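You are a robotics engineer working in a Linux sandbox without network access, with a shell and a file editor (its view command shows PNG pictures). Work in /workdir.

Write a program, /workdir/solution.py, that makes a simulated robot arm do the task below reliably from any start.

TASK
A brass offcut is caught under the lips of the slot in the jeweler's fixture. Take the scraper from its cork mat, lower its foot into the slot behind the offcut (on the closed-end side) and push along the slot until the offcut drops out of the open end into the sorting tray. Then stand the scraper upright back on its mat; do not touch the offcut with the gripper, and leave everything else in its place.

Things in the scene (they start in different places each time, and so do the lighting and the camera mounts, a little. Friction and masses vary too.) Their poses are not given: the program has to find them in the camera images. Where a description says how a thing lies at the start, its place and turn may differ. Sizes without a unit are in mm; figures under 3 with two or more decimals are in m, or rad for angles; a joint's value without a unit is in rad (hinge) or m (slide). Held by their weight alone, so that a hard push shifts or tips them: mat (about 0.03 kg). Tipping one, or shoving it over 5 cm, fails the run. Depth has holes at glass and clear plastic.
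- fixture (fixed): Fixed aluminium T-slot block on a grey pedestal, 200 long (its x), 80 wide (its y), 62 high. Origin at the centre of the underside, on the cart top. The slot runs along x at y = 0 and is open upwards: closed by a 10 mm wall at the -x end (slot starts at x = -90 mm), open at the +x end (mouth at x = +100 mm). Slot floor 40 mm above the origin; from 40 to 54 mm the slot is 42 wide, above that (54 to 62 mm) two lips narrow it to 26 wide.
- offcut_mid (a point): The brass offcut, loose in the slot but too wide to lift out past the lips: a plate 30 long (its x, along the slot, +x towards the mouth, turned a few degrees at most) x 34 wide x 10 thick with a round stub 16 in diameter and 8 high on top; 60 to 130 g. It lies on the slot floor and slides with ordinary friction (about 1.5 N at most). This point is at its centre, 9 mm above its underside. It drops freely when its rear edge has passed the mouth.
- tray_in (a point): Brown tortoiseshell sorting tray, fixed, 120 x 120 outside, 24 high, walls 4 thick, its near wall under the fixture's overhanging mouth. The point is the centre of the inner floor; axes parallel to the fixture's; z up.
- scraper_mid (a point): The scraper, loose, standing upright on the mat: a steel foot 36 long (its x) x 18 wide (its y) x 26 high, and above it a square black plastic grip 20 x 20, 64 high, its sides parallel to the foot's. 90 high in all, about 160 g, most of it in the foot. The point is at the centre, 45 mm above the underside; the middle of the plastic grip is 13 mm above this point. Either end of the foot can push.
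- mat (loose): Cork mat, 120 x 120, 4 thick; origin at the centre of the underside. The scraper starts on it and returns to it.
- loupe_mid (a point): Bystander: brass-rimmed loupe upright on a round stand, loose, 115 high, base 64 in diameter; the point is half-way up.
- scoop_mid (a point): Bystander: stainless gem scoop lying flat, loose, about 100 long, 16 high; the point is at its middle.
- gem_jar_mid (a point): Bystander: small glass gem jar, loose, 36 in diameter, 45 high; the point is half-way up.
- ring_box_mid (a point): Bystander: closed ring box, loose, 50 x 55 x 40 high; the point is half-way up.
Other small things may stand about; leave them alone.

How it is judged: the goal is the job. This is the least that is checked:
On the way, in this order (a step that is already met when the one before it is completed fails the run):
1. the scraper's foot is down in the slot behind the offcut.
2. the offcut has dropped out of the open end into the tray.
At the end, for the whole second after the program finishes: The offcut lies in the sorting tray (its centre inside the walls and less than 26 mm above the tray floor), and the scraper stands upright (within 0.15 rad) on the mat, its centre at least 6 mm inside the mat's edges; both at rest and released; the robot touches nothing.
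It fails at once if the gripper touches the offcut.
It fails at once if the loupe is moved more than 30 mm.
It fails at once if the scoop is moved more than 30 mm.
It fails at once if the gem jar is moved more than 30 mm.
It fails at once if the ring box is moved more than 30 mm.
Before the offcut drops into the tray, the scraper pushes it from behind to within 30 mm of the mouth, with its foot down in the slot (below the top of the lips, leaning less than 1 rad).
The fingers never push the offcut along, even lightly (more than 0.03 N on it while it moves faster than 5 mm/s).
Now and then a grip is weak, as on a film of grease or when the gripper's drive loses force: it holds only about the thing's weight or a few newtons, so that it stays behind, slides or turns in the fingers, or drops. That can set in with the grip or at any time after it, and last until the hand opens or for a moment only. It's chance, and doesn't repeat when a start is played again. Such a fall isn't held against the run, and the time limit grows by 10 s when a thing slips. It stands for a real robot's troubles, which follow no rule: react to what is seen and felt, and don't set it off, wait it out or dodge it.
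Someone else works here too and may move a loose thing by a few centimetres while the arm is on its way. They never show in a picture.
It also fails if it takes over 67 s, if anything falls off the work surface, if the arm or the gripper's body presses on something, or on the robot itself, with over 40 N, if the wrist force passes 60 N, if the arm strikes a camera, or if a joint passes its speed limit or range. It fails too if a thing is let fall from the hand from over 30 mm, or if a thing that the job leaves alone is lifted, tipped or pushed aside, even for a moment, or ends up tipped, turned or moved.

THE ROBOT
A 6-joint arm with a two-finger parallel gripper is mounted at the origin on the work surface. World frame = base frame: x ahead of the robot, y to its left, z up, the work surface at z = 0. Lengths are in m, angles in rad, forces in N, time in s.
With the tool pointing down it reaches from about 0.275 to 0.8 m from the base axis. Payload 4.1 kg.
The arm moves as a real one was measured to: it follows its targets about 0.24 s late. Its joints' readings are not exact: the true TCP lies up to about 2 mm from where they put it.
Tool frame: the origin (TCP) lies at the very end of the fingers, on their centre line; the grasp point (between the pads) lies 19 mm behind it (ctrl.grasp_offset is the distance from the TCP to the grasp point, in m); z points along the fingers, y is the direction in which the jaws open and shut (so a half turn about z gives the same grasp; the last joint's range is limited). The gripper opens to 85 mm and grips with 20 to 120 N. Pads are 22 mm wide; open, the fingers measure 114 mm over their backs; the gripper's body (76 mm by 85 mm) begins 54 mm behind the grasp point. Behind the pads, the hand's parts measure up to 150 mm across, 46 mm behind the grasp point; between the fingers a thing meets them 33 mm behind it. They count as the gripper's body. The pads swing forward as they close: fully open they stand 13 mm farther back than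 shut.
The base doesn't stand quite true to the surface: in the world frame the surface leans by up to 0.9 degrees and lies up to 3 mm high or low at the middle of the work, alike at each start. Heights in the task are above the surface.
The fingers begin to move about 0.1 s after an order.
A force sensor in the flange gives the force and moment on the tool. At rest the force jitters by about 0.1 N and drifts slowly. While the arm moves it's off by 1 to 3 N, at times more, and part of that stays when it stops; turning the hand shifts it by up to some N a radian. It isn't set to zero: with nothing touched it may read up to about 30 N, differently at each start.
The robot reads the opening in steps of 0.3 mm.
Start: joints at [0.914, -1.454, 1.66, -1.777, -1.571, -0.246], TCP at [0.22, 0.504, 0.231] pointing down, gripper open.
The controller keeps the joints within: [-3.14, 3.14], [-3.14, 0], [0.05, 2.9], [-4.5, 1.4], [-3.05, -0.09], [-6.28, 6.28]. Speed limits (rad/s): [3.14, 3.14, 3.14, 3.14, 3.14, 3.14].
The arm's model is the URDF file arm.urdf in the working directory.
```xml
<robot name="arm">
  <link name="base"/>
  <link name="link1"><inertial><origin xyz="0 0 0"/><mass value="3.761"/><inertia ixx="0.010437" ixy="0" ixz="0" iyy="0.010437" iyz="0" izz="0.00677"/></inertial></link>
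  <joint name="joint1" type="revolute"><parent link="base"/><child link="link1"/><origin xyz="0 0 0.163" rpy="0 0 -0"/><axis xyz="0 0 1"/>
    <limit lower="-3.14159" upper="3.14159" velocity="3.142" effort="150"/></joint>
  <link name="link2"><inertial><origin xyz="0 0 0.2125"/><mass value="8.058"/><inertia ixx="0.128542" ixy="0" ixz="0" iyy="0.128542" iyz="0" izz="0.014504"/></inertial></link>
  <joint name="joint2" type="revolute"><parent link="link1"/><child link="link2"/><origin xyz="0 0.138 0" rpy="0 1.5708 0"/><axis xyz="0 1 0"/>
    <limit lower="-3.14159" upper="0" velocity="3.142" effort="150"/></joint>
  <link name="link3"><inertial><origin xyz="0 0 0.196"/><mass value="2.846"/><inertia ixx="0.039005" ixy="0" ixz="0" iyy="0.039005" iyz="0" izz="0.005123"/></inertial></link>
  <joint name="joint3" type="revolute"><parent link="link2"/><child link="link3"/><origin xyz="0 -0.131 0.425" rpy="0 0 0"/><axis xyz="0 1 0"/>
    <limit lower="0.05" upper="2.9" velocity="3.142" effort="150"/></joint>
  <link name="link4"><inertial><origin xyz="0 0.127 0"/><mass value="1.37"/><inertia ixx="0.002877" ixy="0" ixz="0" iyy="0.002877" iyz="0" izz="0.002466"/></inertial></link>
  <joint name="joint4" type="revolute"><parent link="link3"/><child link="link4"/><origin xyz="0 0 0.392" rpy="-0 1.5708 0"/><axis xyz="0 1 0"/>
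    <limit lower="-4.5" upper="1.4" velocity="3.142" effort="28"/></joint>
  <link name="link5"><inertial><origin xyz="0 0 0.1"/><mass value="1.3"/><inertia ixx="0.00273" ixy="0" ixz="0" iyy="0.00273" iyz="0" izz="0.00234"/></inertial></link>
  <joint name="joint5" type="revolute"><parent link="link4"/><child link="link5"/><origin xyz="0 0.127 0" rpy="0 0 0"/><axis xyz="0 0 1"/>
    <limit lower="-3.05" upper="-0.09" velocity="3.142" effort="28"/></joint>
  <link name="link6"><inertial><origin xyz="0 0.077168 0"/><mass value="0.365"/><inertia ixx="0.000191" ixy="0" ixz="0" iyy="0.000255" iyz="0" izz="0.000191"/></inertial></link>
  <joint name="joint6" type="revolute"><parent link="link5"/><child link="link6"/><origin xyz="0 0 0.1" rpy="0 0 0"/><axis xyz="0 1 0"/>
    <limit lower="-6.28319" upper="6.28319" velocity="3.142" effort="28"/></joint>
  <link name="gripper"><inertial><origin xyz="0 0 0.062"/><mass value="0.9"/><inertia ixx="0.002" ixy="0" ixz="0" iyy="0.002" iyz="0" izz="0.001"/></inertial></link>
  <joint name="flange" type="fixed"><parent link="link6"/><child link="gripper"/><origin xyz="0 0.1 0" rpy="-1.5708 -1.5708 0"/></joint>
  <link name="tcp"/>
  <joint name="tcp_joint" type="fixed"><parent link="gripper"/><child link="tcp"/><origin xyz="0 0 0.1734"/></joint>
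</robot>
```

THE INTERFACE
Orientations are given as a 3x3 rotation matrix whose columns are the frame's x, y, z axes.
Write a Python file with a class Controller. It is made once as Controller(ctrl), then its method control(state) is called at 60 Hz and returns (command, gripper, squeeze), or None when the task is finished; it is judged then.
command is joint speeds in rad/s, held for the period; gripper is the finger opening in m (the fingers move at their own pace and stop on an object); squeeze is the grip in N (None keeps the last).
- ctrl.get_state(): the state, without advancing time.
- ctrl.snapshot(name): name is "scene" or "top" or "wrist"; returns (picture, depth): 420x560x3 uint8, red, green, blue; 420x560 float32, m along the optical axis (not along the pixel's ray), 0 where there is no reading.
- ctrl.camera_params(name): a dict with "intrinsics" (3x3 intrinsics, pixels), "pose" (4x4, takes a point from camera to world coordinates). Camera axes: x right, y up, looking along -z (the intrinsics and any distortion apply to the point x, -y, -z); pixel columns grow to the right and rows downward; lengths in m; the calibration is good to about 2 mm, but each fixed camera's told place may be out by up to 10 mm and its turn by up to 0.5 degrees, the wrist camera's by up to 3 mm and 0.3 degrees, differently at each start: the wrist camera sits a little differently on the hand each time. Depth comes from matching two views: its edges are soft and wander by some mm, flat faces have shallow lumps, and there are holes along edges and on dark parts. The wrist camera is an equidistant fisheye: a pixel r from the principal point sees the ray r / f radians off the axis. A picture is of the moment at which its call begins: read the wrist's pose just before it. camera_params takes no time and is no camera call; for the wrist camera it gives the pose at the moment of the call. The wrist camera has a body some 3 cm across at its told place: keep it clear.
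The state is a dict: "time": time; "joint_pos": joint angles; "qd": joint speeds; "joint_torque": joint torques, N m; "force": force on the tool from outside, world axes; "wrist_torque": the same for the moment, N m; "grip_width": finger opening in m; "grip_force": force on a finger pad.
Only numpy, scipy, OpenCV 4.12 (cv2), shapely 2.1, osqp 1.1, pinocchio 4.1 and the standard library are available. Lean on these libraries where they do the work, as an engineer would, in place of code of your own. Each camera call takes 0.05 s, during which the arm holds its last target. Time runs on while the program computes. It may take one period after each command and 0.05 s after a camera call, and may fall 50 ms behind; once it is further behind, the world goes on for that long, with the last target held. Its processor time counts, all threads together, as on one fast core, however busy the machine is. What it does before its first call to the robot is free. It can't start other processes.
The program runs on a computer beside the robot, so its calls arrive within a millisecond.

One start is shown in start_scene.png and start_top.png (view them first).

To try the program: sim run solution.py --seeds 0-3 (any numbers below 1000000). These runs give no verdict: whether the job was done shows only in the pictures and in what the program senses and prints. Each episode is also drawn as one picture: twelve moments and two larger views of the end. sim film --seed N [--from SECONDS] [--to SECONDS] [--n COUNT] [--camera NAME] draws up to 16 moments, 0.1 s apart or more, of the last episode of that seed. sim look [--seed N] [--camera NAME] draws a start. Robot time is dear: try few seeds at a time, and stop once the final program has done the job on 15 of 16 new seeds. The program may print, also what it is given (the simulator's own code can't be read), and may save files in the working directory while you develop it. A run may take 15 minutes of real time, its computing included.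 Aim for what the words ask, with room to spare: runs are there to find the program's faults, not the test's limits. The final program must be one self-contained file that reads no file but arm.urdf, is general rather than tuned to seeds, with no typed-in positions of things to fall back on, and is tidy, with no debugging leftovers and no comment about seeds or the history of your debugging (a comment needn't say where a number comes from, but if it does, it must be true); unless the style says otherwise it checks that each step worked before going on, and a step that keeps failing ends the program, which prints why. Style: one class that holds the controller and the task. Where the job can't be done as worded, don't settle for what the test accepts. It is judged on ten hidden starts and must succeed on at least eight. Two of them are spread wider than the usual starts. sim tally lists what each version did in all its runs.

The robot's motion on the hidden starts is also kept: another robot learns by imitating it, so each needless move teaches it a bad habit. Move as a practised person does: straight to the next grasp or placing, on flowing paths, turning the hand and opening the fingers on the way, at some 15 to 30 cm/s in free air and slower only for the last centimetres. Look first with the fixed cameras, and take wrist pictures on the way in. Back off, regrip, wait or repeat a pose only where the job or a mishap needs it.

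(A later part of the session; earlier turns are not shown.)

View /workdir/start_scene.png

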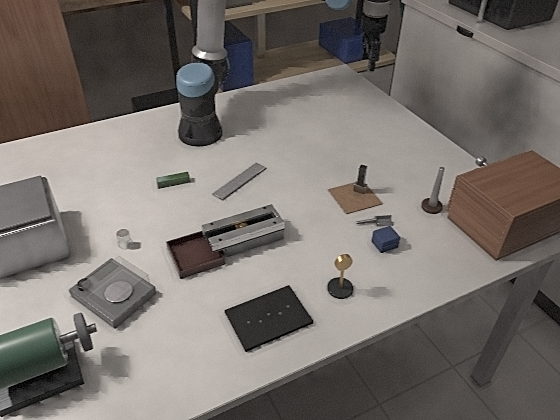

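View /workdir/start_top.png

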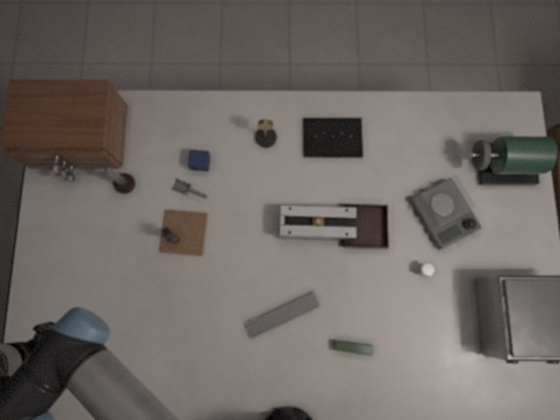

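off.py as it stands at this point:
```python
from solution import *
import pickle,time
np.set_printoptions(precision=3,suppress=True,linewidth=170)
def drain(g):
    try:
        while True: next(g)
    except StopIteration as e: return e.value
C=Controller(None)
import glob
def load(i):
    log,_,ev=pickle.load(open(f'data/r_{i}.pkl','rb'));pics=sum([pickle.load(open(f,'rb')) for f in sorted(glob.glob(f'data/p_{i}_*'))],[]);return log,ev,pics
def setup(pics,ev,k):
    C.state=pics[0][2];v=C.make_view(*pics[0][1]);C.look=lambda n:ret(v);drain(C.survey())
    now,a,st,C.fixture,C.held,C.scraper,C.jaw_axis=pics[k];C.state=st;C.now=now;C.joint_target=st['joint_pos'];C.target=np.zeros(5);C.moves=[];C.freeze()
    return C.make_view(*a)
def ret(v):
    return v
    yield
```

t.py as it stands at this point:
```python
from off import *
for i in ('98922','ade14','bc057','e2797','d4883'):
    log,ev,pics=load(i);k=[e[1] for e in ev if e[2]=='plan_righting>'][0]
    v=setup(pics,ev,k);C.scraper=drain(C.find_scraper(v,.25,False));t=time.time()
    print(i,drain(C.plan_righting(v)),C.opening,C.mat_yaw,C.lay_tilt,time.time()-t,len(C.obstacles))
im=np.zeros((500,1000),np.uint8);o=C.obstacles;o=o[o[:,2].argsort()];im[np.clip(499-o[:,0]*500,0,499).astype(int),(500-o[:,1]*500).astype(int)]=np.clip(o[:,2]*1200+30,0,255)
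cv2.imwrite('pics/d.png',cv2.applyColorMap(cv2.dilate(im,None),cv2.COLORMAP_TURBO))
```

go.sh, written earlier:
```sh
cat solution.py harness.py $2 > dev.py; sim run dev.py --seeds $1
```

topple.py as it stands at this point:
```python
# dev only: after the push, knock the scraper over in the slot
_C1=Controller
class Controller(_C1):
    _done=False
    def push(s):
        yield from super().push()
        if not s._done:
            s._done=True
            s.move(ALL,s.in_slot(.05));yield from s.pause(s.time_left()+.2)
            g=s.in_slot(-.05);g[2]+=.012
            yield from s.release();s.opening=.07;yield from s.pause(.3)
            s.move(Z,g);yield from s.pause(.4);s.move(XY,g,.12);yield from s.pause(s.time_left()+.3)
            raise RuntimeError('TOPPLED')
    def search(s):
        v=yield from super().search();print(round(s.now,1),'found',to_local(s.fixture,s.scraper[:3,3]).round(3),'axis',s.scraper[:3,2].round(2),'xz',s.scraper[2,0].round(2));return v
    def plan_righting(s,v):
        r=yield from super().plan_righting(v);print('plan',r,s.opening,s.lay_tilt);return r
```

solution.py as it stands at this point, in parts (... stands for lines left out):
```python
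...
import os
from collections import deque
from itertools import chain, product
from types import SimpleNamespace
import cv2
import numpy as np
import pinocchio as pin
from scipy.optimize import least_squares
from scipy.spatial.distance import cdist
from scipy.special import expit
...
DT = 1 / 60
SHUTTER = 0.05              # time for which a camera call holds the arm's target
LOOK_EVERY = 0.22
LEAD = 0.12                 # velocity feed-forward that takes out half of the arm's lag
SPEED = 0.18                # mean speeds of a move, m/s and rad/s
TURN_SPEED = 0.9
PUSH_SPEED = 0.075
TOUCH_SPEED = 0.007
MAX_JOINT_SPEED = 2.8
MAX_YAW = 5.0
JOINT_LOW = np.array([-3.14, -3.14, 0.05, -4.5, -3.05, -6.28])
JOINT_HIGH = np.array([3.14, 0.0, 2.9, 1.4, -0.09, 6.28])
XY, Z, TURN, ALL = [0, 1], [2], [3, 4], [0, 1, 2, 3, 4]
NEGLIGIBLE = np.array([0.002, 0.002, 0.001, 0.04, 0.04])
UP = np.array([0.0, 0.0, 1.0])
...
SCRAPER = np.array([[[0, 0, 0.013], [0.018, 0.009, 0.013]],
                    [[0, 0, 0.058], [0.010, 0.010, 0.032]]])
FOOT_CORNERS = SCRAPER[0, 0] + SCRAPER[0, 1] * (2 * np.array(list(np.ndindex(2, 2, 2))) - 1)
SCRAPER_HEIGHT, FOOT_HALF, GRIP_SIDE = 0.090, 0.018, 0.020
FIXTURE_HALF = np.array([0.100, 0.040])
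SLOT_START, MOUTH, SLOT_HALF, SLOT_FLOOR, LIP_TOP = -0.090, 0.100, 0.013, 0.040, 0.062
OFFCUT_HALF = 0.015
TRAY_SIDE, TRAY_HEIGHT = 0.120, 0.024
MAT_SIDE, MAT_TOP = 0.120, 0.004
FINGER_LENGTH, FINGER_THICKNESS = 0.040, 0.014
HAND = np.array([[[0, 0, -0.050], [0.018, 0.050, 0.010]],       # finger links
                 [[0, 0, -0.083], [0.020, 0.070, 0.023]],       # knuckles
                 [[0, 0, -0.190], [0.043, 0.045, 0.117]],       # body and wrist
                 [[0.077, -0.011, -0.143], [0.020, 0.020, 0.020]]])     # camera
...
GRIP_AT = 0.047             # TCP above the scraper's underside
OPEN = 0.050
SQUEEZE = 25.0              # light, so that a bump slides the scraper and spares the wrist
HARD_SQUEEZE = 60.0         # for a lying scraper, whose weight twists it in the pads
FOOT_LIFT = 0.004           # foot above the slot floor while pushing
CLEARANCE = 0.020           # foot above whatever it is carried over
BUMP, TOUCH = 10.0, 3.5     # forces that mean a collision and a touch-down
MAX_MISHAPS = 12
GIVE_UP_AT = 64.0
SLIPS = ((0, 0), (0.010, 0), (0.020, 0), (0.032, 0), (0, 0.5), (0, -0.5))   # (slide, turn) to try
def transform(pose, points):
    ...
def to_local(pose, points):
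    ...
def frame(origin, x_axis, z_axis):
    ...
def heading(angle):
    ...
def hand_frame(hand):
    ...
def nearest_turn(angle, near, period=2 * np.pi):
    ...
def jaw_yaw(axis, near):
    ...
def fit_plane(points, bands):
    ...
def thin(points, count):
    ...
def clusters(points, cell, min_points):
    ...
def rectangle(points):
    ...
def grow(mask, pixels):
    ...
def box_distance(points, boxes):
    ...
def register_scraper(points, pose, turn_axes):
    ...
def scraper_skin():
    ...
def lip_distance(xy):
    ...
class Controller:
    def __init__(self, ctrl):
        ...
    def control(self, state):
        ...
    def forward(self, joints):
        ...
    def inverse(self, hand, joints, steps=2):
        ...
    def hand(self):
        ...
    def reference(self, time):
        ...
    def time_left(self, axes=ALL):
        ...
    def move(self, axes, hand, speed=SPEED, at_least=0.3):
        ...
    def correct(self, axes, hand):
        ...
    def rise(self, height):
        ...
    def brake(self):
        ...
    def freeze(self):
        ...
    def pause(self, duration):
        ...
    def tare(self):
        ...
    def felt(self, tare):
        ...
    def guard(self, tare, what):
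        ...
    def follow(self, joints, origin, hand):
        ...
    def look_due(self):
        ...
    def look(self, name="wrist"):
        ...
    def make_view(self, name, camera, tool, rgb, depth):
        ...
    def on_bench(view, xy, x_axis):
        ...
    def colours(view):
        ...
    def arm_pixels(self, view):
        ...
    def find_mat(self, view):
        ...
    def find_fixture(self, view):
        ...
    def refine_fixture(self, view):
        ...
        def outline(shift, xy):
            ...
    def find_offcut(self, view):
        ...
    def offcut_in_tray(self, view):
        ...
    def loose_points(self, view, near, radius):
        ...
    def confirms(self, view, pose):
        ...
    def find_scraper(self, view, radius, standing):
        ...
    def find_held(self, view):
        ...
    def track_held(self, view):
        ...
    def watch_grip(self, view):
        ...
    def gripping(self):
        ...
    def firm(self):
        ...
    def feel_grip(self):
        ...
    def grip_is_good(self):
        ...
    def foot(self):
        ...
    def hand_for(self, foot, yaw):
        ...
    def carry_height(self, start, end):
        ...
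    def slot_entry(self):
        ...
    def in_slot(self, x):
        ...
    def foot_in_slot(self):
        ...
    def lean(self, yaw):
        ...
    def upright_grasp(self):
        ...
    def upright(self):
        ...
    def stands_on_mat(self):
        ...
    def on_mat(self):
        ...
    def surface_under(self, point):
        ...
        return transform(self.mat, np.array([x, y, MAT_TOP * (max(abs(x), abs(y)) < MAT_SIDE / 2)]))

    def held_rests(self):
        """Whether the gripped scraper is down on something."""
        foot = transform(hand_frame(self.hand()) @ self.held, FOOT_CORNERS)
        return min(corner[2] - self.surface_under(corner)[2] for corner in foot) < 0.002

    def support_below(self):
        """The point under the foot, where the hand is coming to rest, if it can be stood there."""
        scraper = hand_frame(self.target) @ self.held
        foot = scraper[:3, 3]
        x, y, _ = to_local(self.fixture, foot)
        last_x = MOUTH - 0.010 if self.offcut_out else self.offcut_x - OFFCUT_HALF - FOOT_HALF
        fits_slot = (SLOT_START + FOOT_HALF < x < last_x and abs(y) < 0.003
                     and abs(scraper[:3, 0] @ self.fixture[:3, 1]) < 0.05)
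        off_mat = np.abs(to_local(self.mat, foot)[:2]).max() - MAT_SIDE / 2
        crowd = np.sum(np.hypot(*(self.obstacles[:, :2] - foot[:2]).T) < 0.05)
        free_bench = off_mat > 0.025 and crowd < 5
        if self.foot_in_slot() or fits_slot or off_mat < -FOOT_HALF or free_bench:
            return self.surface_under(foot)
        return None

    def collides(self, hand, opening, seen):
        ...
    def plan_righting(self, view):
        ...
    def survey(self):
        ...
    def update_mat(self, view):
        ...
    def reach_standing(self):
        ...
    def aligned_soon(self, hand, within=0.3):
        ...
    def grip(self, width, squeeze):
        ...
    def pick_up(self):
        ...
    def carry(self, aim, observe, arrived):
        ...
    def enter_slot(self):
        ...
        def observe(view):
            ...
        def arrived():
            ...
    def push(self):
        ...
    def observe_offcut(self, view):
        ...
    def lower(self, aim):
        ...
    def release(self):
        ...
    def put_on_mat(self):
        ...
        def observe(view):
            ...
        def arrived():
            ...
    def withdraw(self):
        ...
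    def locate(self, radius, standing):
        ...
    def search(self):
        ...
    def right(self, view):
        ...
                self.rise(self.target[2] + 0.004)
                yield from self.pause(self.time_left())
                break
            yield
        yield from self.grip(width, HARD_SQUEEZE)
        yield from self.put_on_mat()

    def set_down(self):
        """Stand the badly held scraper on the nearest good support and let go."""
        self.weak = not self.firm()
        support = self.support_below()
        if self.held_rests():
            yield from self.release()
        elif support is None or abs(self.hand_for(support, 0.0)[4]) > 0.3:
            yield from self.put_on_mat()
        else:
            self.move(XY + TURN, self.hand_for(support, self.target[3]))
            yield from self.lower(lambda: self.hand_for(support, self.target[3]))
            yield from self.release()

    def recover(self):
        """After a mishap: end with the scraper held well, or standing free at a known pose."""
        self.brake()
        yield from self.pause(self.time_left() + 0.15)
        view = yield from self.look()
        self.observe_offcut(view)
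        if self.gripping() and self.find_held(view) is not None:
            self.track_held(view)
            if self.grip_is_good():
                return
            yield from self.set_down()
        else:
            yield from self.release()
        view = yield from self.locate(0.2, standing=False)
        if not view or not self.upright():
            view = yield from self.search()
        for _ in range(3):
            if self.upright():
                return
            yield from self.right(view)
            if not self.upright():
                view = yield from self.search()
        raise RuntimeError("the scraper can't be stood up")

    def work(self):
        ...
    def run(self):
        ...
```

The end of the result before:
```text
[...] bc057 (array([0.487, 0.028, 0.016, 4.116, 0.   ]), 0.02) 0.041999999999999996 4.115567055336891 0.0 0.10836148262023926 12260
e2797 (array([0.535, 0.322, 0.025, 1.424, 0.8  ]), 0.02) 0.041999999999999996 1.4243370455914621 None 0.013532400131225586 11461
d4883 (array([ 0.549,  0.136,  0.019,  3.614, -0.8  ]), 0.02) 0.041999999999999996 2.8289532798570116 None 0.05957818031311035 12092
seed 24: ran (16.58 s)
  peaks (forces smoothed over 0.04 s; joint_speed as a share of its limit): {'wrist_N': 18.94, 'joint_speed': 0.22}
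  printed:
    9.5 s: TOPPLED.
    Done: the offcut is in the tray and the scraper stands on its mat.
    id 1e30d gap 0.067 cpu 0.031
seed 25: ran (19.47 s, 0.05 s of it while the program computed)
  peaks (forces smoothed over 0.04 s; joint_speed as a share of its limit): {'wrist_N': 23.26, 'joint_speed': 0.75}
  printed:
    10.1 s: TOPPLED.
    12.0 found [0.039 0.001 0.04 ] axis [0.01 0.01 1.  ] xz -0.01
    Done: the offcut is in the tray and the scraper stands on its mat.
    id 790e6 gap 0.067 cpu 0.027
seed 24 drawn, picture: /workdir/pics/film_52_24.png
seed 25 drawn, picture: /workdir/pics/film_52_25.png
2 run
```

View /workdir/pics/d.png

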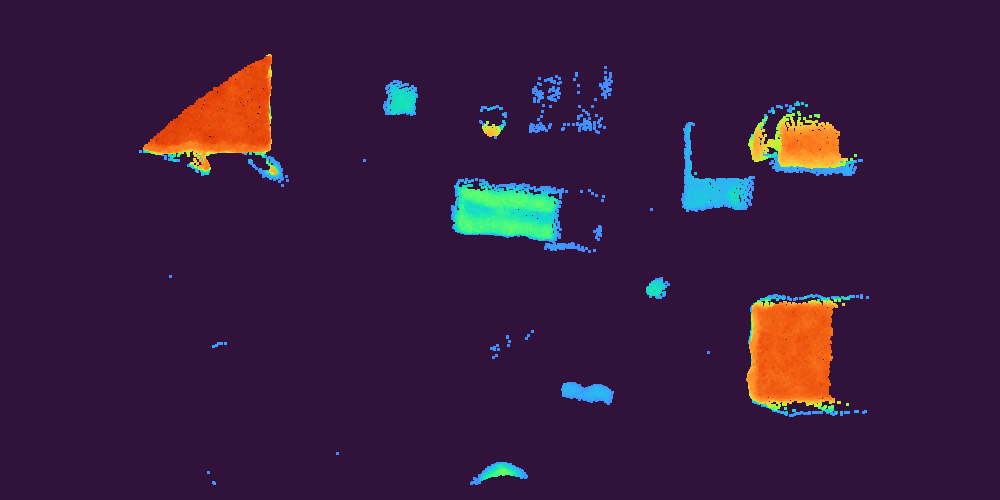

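```bash
cd /workdir; rm data/r_* data/p_*; python3 - <<'E'
s=open('solution.py').read()
def sub(a,b):
    global s
    assert s.count(a)==1,a
    s=s.replace(a,b)
sub("def support_below(self):","def support_below(self, view):")
sub("""        crowd = np.sum(np.hypot(*(self.obstacles[:, :2] - foot[:2]).T) < 0.05)
        free_bench = off_mat > 0.025 and crowd < 5
""","""        low = view.points[view.valid & (view.height > 0.003) & (view.points[..., 2] < foot[2] - 0.01)]
        known, seen = (np.sum(np.hypot(*(things[:, :2] - foot[:2]).T) < 0.05)
                       for things in (self.obstacles, low))
        free_bench = off_mat > 0.025 and known < 5 and seen < 150
""")
sub("def set_down(self):","def set_down(self, view):")
sub("self.support_below()","self.support_below(view)")
sub("self.set_down()","self.set_down(view)")
open('solution.py','w').write(s)
E
sed -i 's/g\[2\]+=.012/g[2]-=.016/; s/in_slot(.05)/in_slot(.07)/; s/in_slot(-.05)/in_slot(-.04)/' topple.py
cp drop.py drop2.py; cat >> drop2.py <<'E'
_C2=Controller
class Controller(_C2):
    _plans=0;_foot=_r.random()<.5
    def plan_righting(s,v):
        s._plans+=1;return (yield from super().plan_righting(v))
    def collides(s,h,o,seen):
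        if s._plans==1 and (abs(h[4])>.38 or s._foot and o!=OPEN and to_local(s.scraper,h[:3])[2]>.03): return True
        return super().collides(h,o,seen)
E
bash go.sh 24-25 topple.py| grep -v drawn;bash go.sh 14-19 drop2.py| grep -v drawn
```

```text
seed 24: ran (16.8 s)
  peaks (forces smoothed over 0.04 s; joint_speed as a share of its limit): {'wrist_N': 19.07, 'joint_speed': 0.22}
  printed:
    9.4 s: TOPPLED.
    Done: the offcut is in the tray and the scraper stands on its mat.
    id 29668 gap 0.067 cpu 0.029
seed 25: ran (17.94 s, 0.06 s of it while the program computed)
  peaks (forces smoothed over 0.04 s; joint_speed as a share of its limit): {'wrist_N': 24.44, 'joint_speed': 0.75}
  printed:
    10.0 s: TOPPLED.
    Done: the offcut is in the tray and the scraper stands on its mat.
    id d88c8 gap 0.067 cpu 0.037
2 run
seed 14: ran (32.32 s, 0.11 s of it while the program computed)
  peaks (forces smoothed over 0.04 s; joint_speed as a share of its limit): {'wrist_N': 11.92, 'joint_speed': 0.59}
  printed:
    FORCED DROP 4.1 carry 1 foot in fixture [-0.368 -0.008  0.088]
    4.2 s: the grip has gone weak.
    5.8 found [-0.265  0.007  0.023] axis [ 0.22  0.98 -0.  ] xz -1.0
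    plan (array([0.5772, 0.2288, 0.0169, 1.3524, 0.    ]), 0.02) 0.041999999999999996 0.0
    13.3 found [-0.4   -0.013  0.027] axis [ 0.21  0.98 -0.  ] xz -1.0
    plan (array([0.5276, 0.3564, 0.029 , 1.3549, 0.8   ]), 0.02) 0.041999999999999996 None
    24.4 s: the grip has gone weak.
    Done: the offcut is in the tray and the scraper stands on its mat.
    id 04dbf gap 0.067 cpu 0.033
seed 15: ran (16.28 s, 0.05 s of it while the program computed)
  peaks (forces smoothed over 0.04 s; joint_speed as a share of its limit): {'wrist_N': 18.56, 'joint_speed': 0.4}
  printed:
    2.3 s: the grip has gone weak.
    FORCED DROP 3.95 carry 2 foot in fixture [-0.19  -0.351  0.019]
    4.1 s: the grip has gone weak.
    Done: the offcut is in the tray and the scraper stands on its mat.
    id dd057 gap 0.067 cpu 0.036
seed 16: ran (25.33 s, 0.12 s of it while the program computed)
  peaks (forces smoothed over 0.04 s; joint_speed as a share of its limit): {'wrist_N': 16.21, 'joint_speed': 0.66}
  printed:
    FORCED DROP 8.83 carry 2 foot in fixture [-0.049 -0.086  0.085]
    8.9 s: the grip has gone weak.
    10.5 found [-0.116 -0.15   0.009] axis [-0.47  0.87  0.17] xz 0.01
    plan (array([0.4165, 0.1661, 0.0161, 2.0681, 0.    ]), 0.02) 0.041999999999999996 0.0
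    17.3 found [-0.155 -0.153  0.013] axis [-0.46  0.89  0.04] xz 0.01
    plan (array([0.4172, 0.2065, 0.0212, 2.0521, 0.8   ]), 0.02) 0.041999999999999996 None
    Done: the offcut is in the tray and the scraper stands on its mat.
    id 697f0 gap 0.067 cpu 0.03
seed 17: ran (43.28 s, 0.16 s of it while the program computed)
  peaks (forces smoothed over 0.04 s; joint_speed as a share of its limit): {'wrist_N': 17.42, 'joint_speed': 0.69}
  printed:
    FORCED DROP 7.52 carry 2 foot in fixture [ 0.054 -0.02   0.085]
    7.6 s: the grip has gone weak.
    9.8 found [-0.004 -0.094  0.009] axis [-0.9   0.44  0.05] xz -0.01
    plan (array([0.4509, 0.0273, 0.0106, 2.6897, 0.    ]), 0.036) 0.057999999999999996 0.0
    13.3 s: the grip has gone weak.
    13.9 s: the scraper slipped in the fingers.
    16.0 found [-0.011 -0.088  0.009] axis [-0.88  0.48  0.04] xz -0.01
    plan (array([0.4276, 0.0521, 0.0112, 2.6399, 0.    ]), 0.02) 0.041999999999999996 0.0
    23.3 found [-0.072 -0.305 -0.   ] axis [ 0.57 -0.82 -0.02] xz 0.01
    23.9 s: the fallen scraper lies where the hand can't take it.
    30.4 s: the scraper is not where it should be.
    32.3 found [-0.067 -0.304 -0.   ] axis [ 0.59 -0.8  -0.02] xz 0.01
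    32.9 s: the fallen scraper lies where the hand can't take it.
    35.1 found [-0.245 -0.178  0.013] axis [-0.88  0.47  0.04] xz 0.0
    plan (array([0.3566, 0.292 , 0.0231, 2.6493, 0.8   ]), 0.02) 0.041999999999999996 None
    Done: the offcut is in the tray and the scraper stands on its mat.
    id 13c03 gap 0.067 cpu 0.033
seed 18: ran (30.07 s, 0.07 s of it while the program computed)
  peaks (forces smoothed over 0.04 s; joint_speed as a share of its limit): {'wrist_N': 20.99, 'joint_speed': 0.51}
  printed:
    FORCED DROP 8.67 carry 2 foot in fixture [-0.07  -0.13   0.089]
    8.8 s: the grip has gone weak.
    10.5 found [-0.108 -0.195  0.013] axis [-0.81  0.59  0.04] xz -0.01
    plan (array([ 0.3644,  0.1696,  0.0168, -0.6286, -0.    ]), 0.02) 0.041999999999999996 -0.0
    13.5 s: the scraper slipped in the fingers.
    17.0 found [-0.152 -0.176  0.013] axis [-0.8   0.59  0.04] xz 0.01
    plan (array([ 0.3944,  0.2082,  0.0244, -0.6352, -0.8   ]), 0.02) 0.041999999999999996 None
    19.8 s: the grip has gone weak.
    22.2 found [-0.144 -0.176  0.015] axis [-0.55  0.83  0.04] xz -0.01
    plan (array([ 0.3985,  0.2161,  0.0245, -0.9852, -0.8   ]), 0.02) 0.041999999999999996 None
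    Done: the offcut is in the tray and the scraper stands on its mat.
    id 4f47c gap 0.067 cpu 0.037
seed 19: ran (13.67 s)
  peaks (forces smoothed over 0.04 s; joint_speed as a share of its limit): {'wrist_N': 18.33, 'joint_speed': 0.67}
  printed:
    FORCED DROP 7.2 carry 2 foot in fixture [ 0.076 -0.006  0.086]
    7.3 s: the grip has gone weak.
    Done: the offcut is in the tray and the scraper stands on its mat.
    id f877d gap 0.067 cpu 0.032
6 run
```

```bash
cd /workdir; cat > t.py <<'E'
from off import *
import solution
log,ev,pics=load('13c03');ims=[]
for k in [e[1] for e in ev if e[2]=='search<'][2:]:
    v=setup(pics,ev,k);print(k,C.now,C.scraper[:3,3]);ims.append(np.vstack([v.rgb[...,::-1],cv2.applyColorMap((np.clip(v.height/.04,0,1)*255*v.valid).astype('u1'),cv2.COLORMAP_TURBO)]))
    oc=C.confirms;orr=register_scraper
    def rr(p,g,t):
        r=orr(p,g,t);print('  ',len(p),t,r[0][:3,3],r[0][:3,2],round(r[1],2),round(oc(v,r[0]),2));return r
    solution.register_scraper=rr;drain(C.find_scraper(v,.25,False));solution.register_scraper=orr
cv2.imwrite('pics/d.png',np.hstack(ims))
E
python3 t.py; sim film --seed 24 --from 7.8 --to 10 --n 8 --camera wrist
```

View /workdir/pics/d.png

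```text
47 23.2333 [0.396 0.271 0.018]
   300 [2] [ 0.278  0.072 -0.075] [0.005 0.    1.   ] 0.25 0.45
   300 [2] [ 0.278  0.072 -0.075] [0.005 0.    1.   ] 0.25 0.53
   300 [2] [ 0.278  0.072 -0.075] [0.005 0.    1.   ] 0.25 0.53
   300 [2] [ 0.278  0.072 -0.075] [0.005 0.    1.   ] 0.25 0.45
   300 [0, 1, 2] [0.257 0.107 0.006] [ 0.565 -0.825 -0.018] 0.89 1.0
   300 [0, 1, 2] [0.256 0.108 0.005] [ 0.569 -0.822 -0.002] 0.69 0.86
   300 [0, 1, 2] [0.305 0.032 0.006] [-0.536  0.844 -0.011] 0.81 1.0
   300 [0, 1, 2] [0.309 0.026 0.005] [-0.535  0.845  0.002] 0.7 0.85
   300 [2] [ 0.369  0.286 -0.061] [0.005 0.    1.   ] 0.18 0.92
   300 [2] [ 0.369  0.287 -0.061] [0.005 0.    1.   ] 0.18 0.92
   300 [2] [ 0.369  0.286 -0.061] [0.005 0.    1.   ] 0.18 0.92
   300 [2] [ 0.369  0.287 -0.061] [0.005 0.    1.   ] 0.18 0.92
   300 [0, 1, 2] [0.319 0.313 0.023] [ 0.885 -0.461 -0.061] 0.72 0.82
   300 [0, 1, 2] [0.319 0.314 0.022] [ 0.872 -0.488 -0.044] 0.66 0.79
   300 [0, 1, 2] [0.398 0.27  0.019] [-0.873  0.486  0.035] 0.88 1.0
   300 [0, 1, 2] [0.4   0.269 0.017] [-0.871  0.487  0.063] 0.64 0.77
76 32.2167 [0.397 0.271 0.018]
   300 [2] [ 0.273  0.075 -0.075] [0.005 0.001 1.   ] 0.29 0.42
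   300 [2] [ 0.273  0.076 -0.075] [0.005 0.001 1.   ] 0.29 0.57
   300 [2] [ 0.273  0.075 -0.075] [0.005 0.001 1.   ] 0.29 0.47
   300 [2] [ 0.273  0.076 -0.075] [0.005 0.001 1.   ] 0.29 0.49
   300 [0, 1, 2] [0.258 0.103 0.006] [ 0.594 -0.804 -0.02 ] 0.89 1.0
   300 [0, 1, 2] [0.255 0.108 0.005] [ 0.565 -0.825 -0.002] 0.66 0.83
   300 [0, 1, 2] [0.299 0.03  0.006] [-0.464  0.886 -0.011] 0.79 1.0
   300 [0, 1, 2] [0.309 0.027 0.005] [-0.546  0.838  0.003] 0.7 0.84
   300 [2] [ 0.368  0.286 -0.061] [0.005 0.001 1.   ] 0.18 0.92
   300 [2] [ 0.367  0.287 -0.061] [0.005 0.001 1.   ] 0.17 0.92
   300 [2] [ 0.368  0.286 -0.061] [0.005 0.001 1.   ] 0.18 0.92
   300 [2] [ 0.367  0.287 -0.061] [0.005 0.001 1.   ] 0.17 0.92
   300 [0, 1, 2] [0.319 0.313 0.023] [ 0.876 -0.477 -0.066] 0.72 0.82
   300 [0, 1, 2] [0.318 0.314 0.022] [ 0.881 -0.47  -0.044] 0.65 0.8
   300 [0, 1, 2] [0.398 0.272 0.018] [-0.887  0.46   0.038] 0.87 0.98
   300 [0, 1, 2] [0.399 0.27  0.017] [-0.875  0.48   0.063] 0.63 0.76
79 35.0667 [0.258 0.103 0.006]
   300 [2] [ 0.051 -0.001  0.059] [0.006 0.002 1.   ] 0.16 0.81
   300 [2] [0.05  0.001 0.061] [0.006 0.002 1.   ] 0.21 0.92
   300 [2] [0.048 0.    0.062] [0.006 0.002 1.   ] 0.24 1.0
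   300 [2] [ 0.049 -0.     0.058] [0.006 0.002 1.   ] 0.18 0.95
   300 [2] [ 0.223 -0.128 -0.057] [0.006 0.002 1.   ] 0.77 0.81
   300 [2] [ 0.223 -0.127 -0.057] [0.006 0.002 1.   ] 0.73 0.97
   300 [2] [ 0.223 -0.128 -0.057] [0.006 0.002 1.   ] 0.77 0.95
   300 [2] [ 0.223 -0.127 -0.057] [0.006 0.002 1.   ] 0.73 0.82
   300 [2] [ 0.287  0.053 -0.075] [0.006 0.002 1.   ] 0.12 0.86
   300 [2] [ 0.286  0.053 -0.075] [0.006 0.002 1.   ] 0.12 0.87
   300 [2] [ 0.287  0.053 -0.075] [0.006 0.002 1.   ] 0.12 0.86
   300 [2] [ 0.286  0.053 -0.075] [0.006 0.002 1.   ] 0.12 0.87
   300 [2] [ 0.36   0.285 -0.06 ] [0.006 0.002 1.   ] 0.17 0.58
   300 [2] [ 0.36   0.285 -0.06 ] [0.006 0.002 1.   ] 0.18 0.57
   300 [2] [ 0.36   0.285 -0.06 ] [0.006 0.002 1.   ] 0.17 0.58
   300 [2] [ 0.36   0.285 -0.06 ] [0.006 0.002 1.   ] 0.18 0.62
   300 [0, 1, 2] [0.325 0.319 0.023] [ 0.772 -0.633 -0.064] 0.67 0.86
   300 [0, 1, 2] [0.319 0.313 0.016] [ 0.844 -0.534  0.043] 0.53 0.97
   300 [0, 1, 2] [0.398 0.27  0.018] [-0.88   0.472  0.04 ] 0.79 0.96
   300 [0, 1, 2] [0.395 0.263 0.017] [-0.829  0.556  0.059] 0.58 0.86
picture: /workdir/pics/part_4_24.png
```

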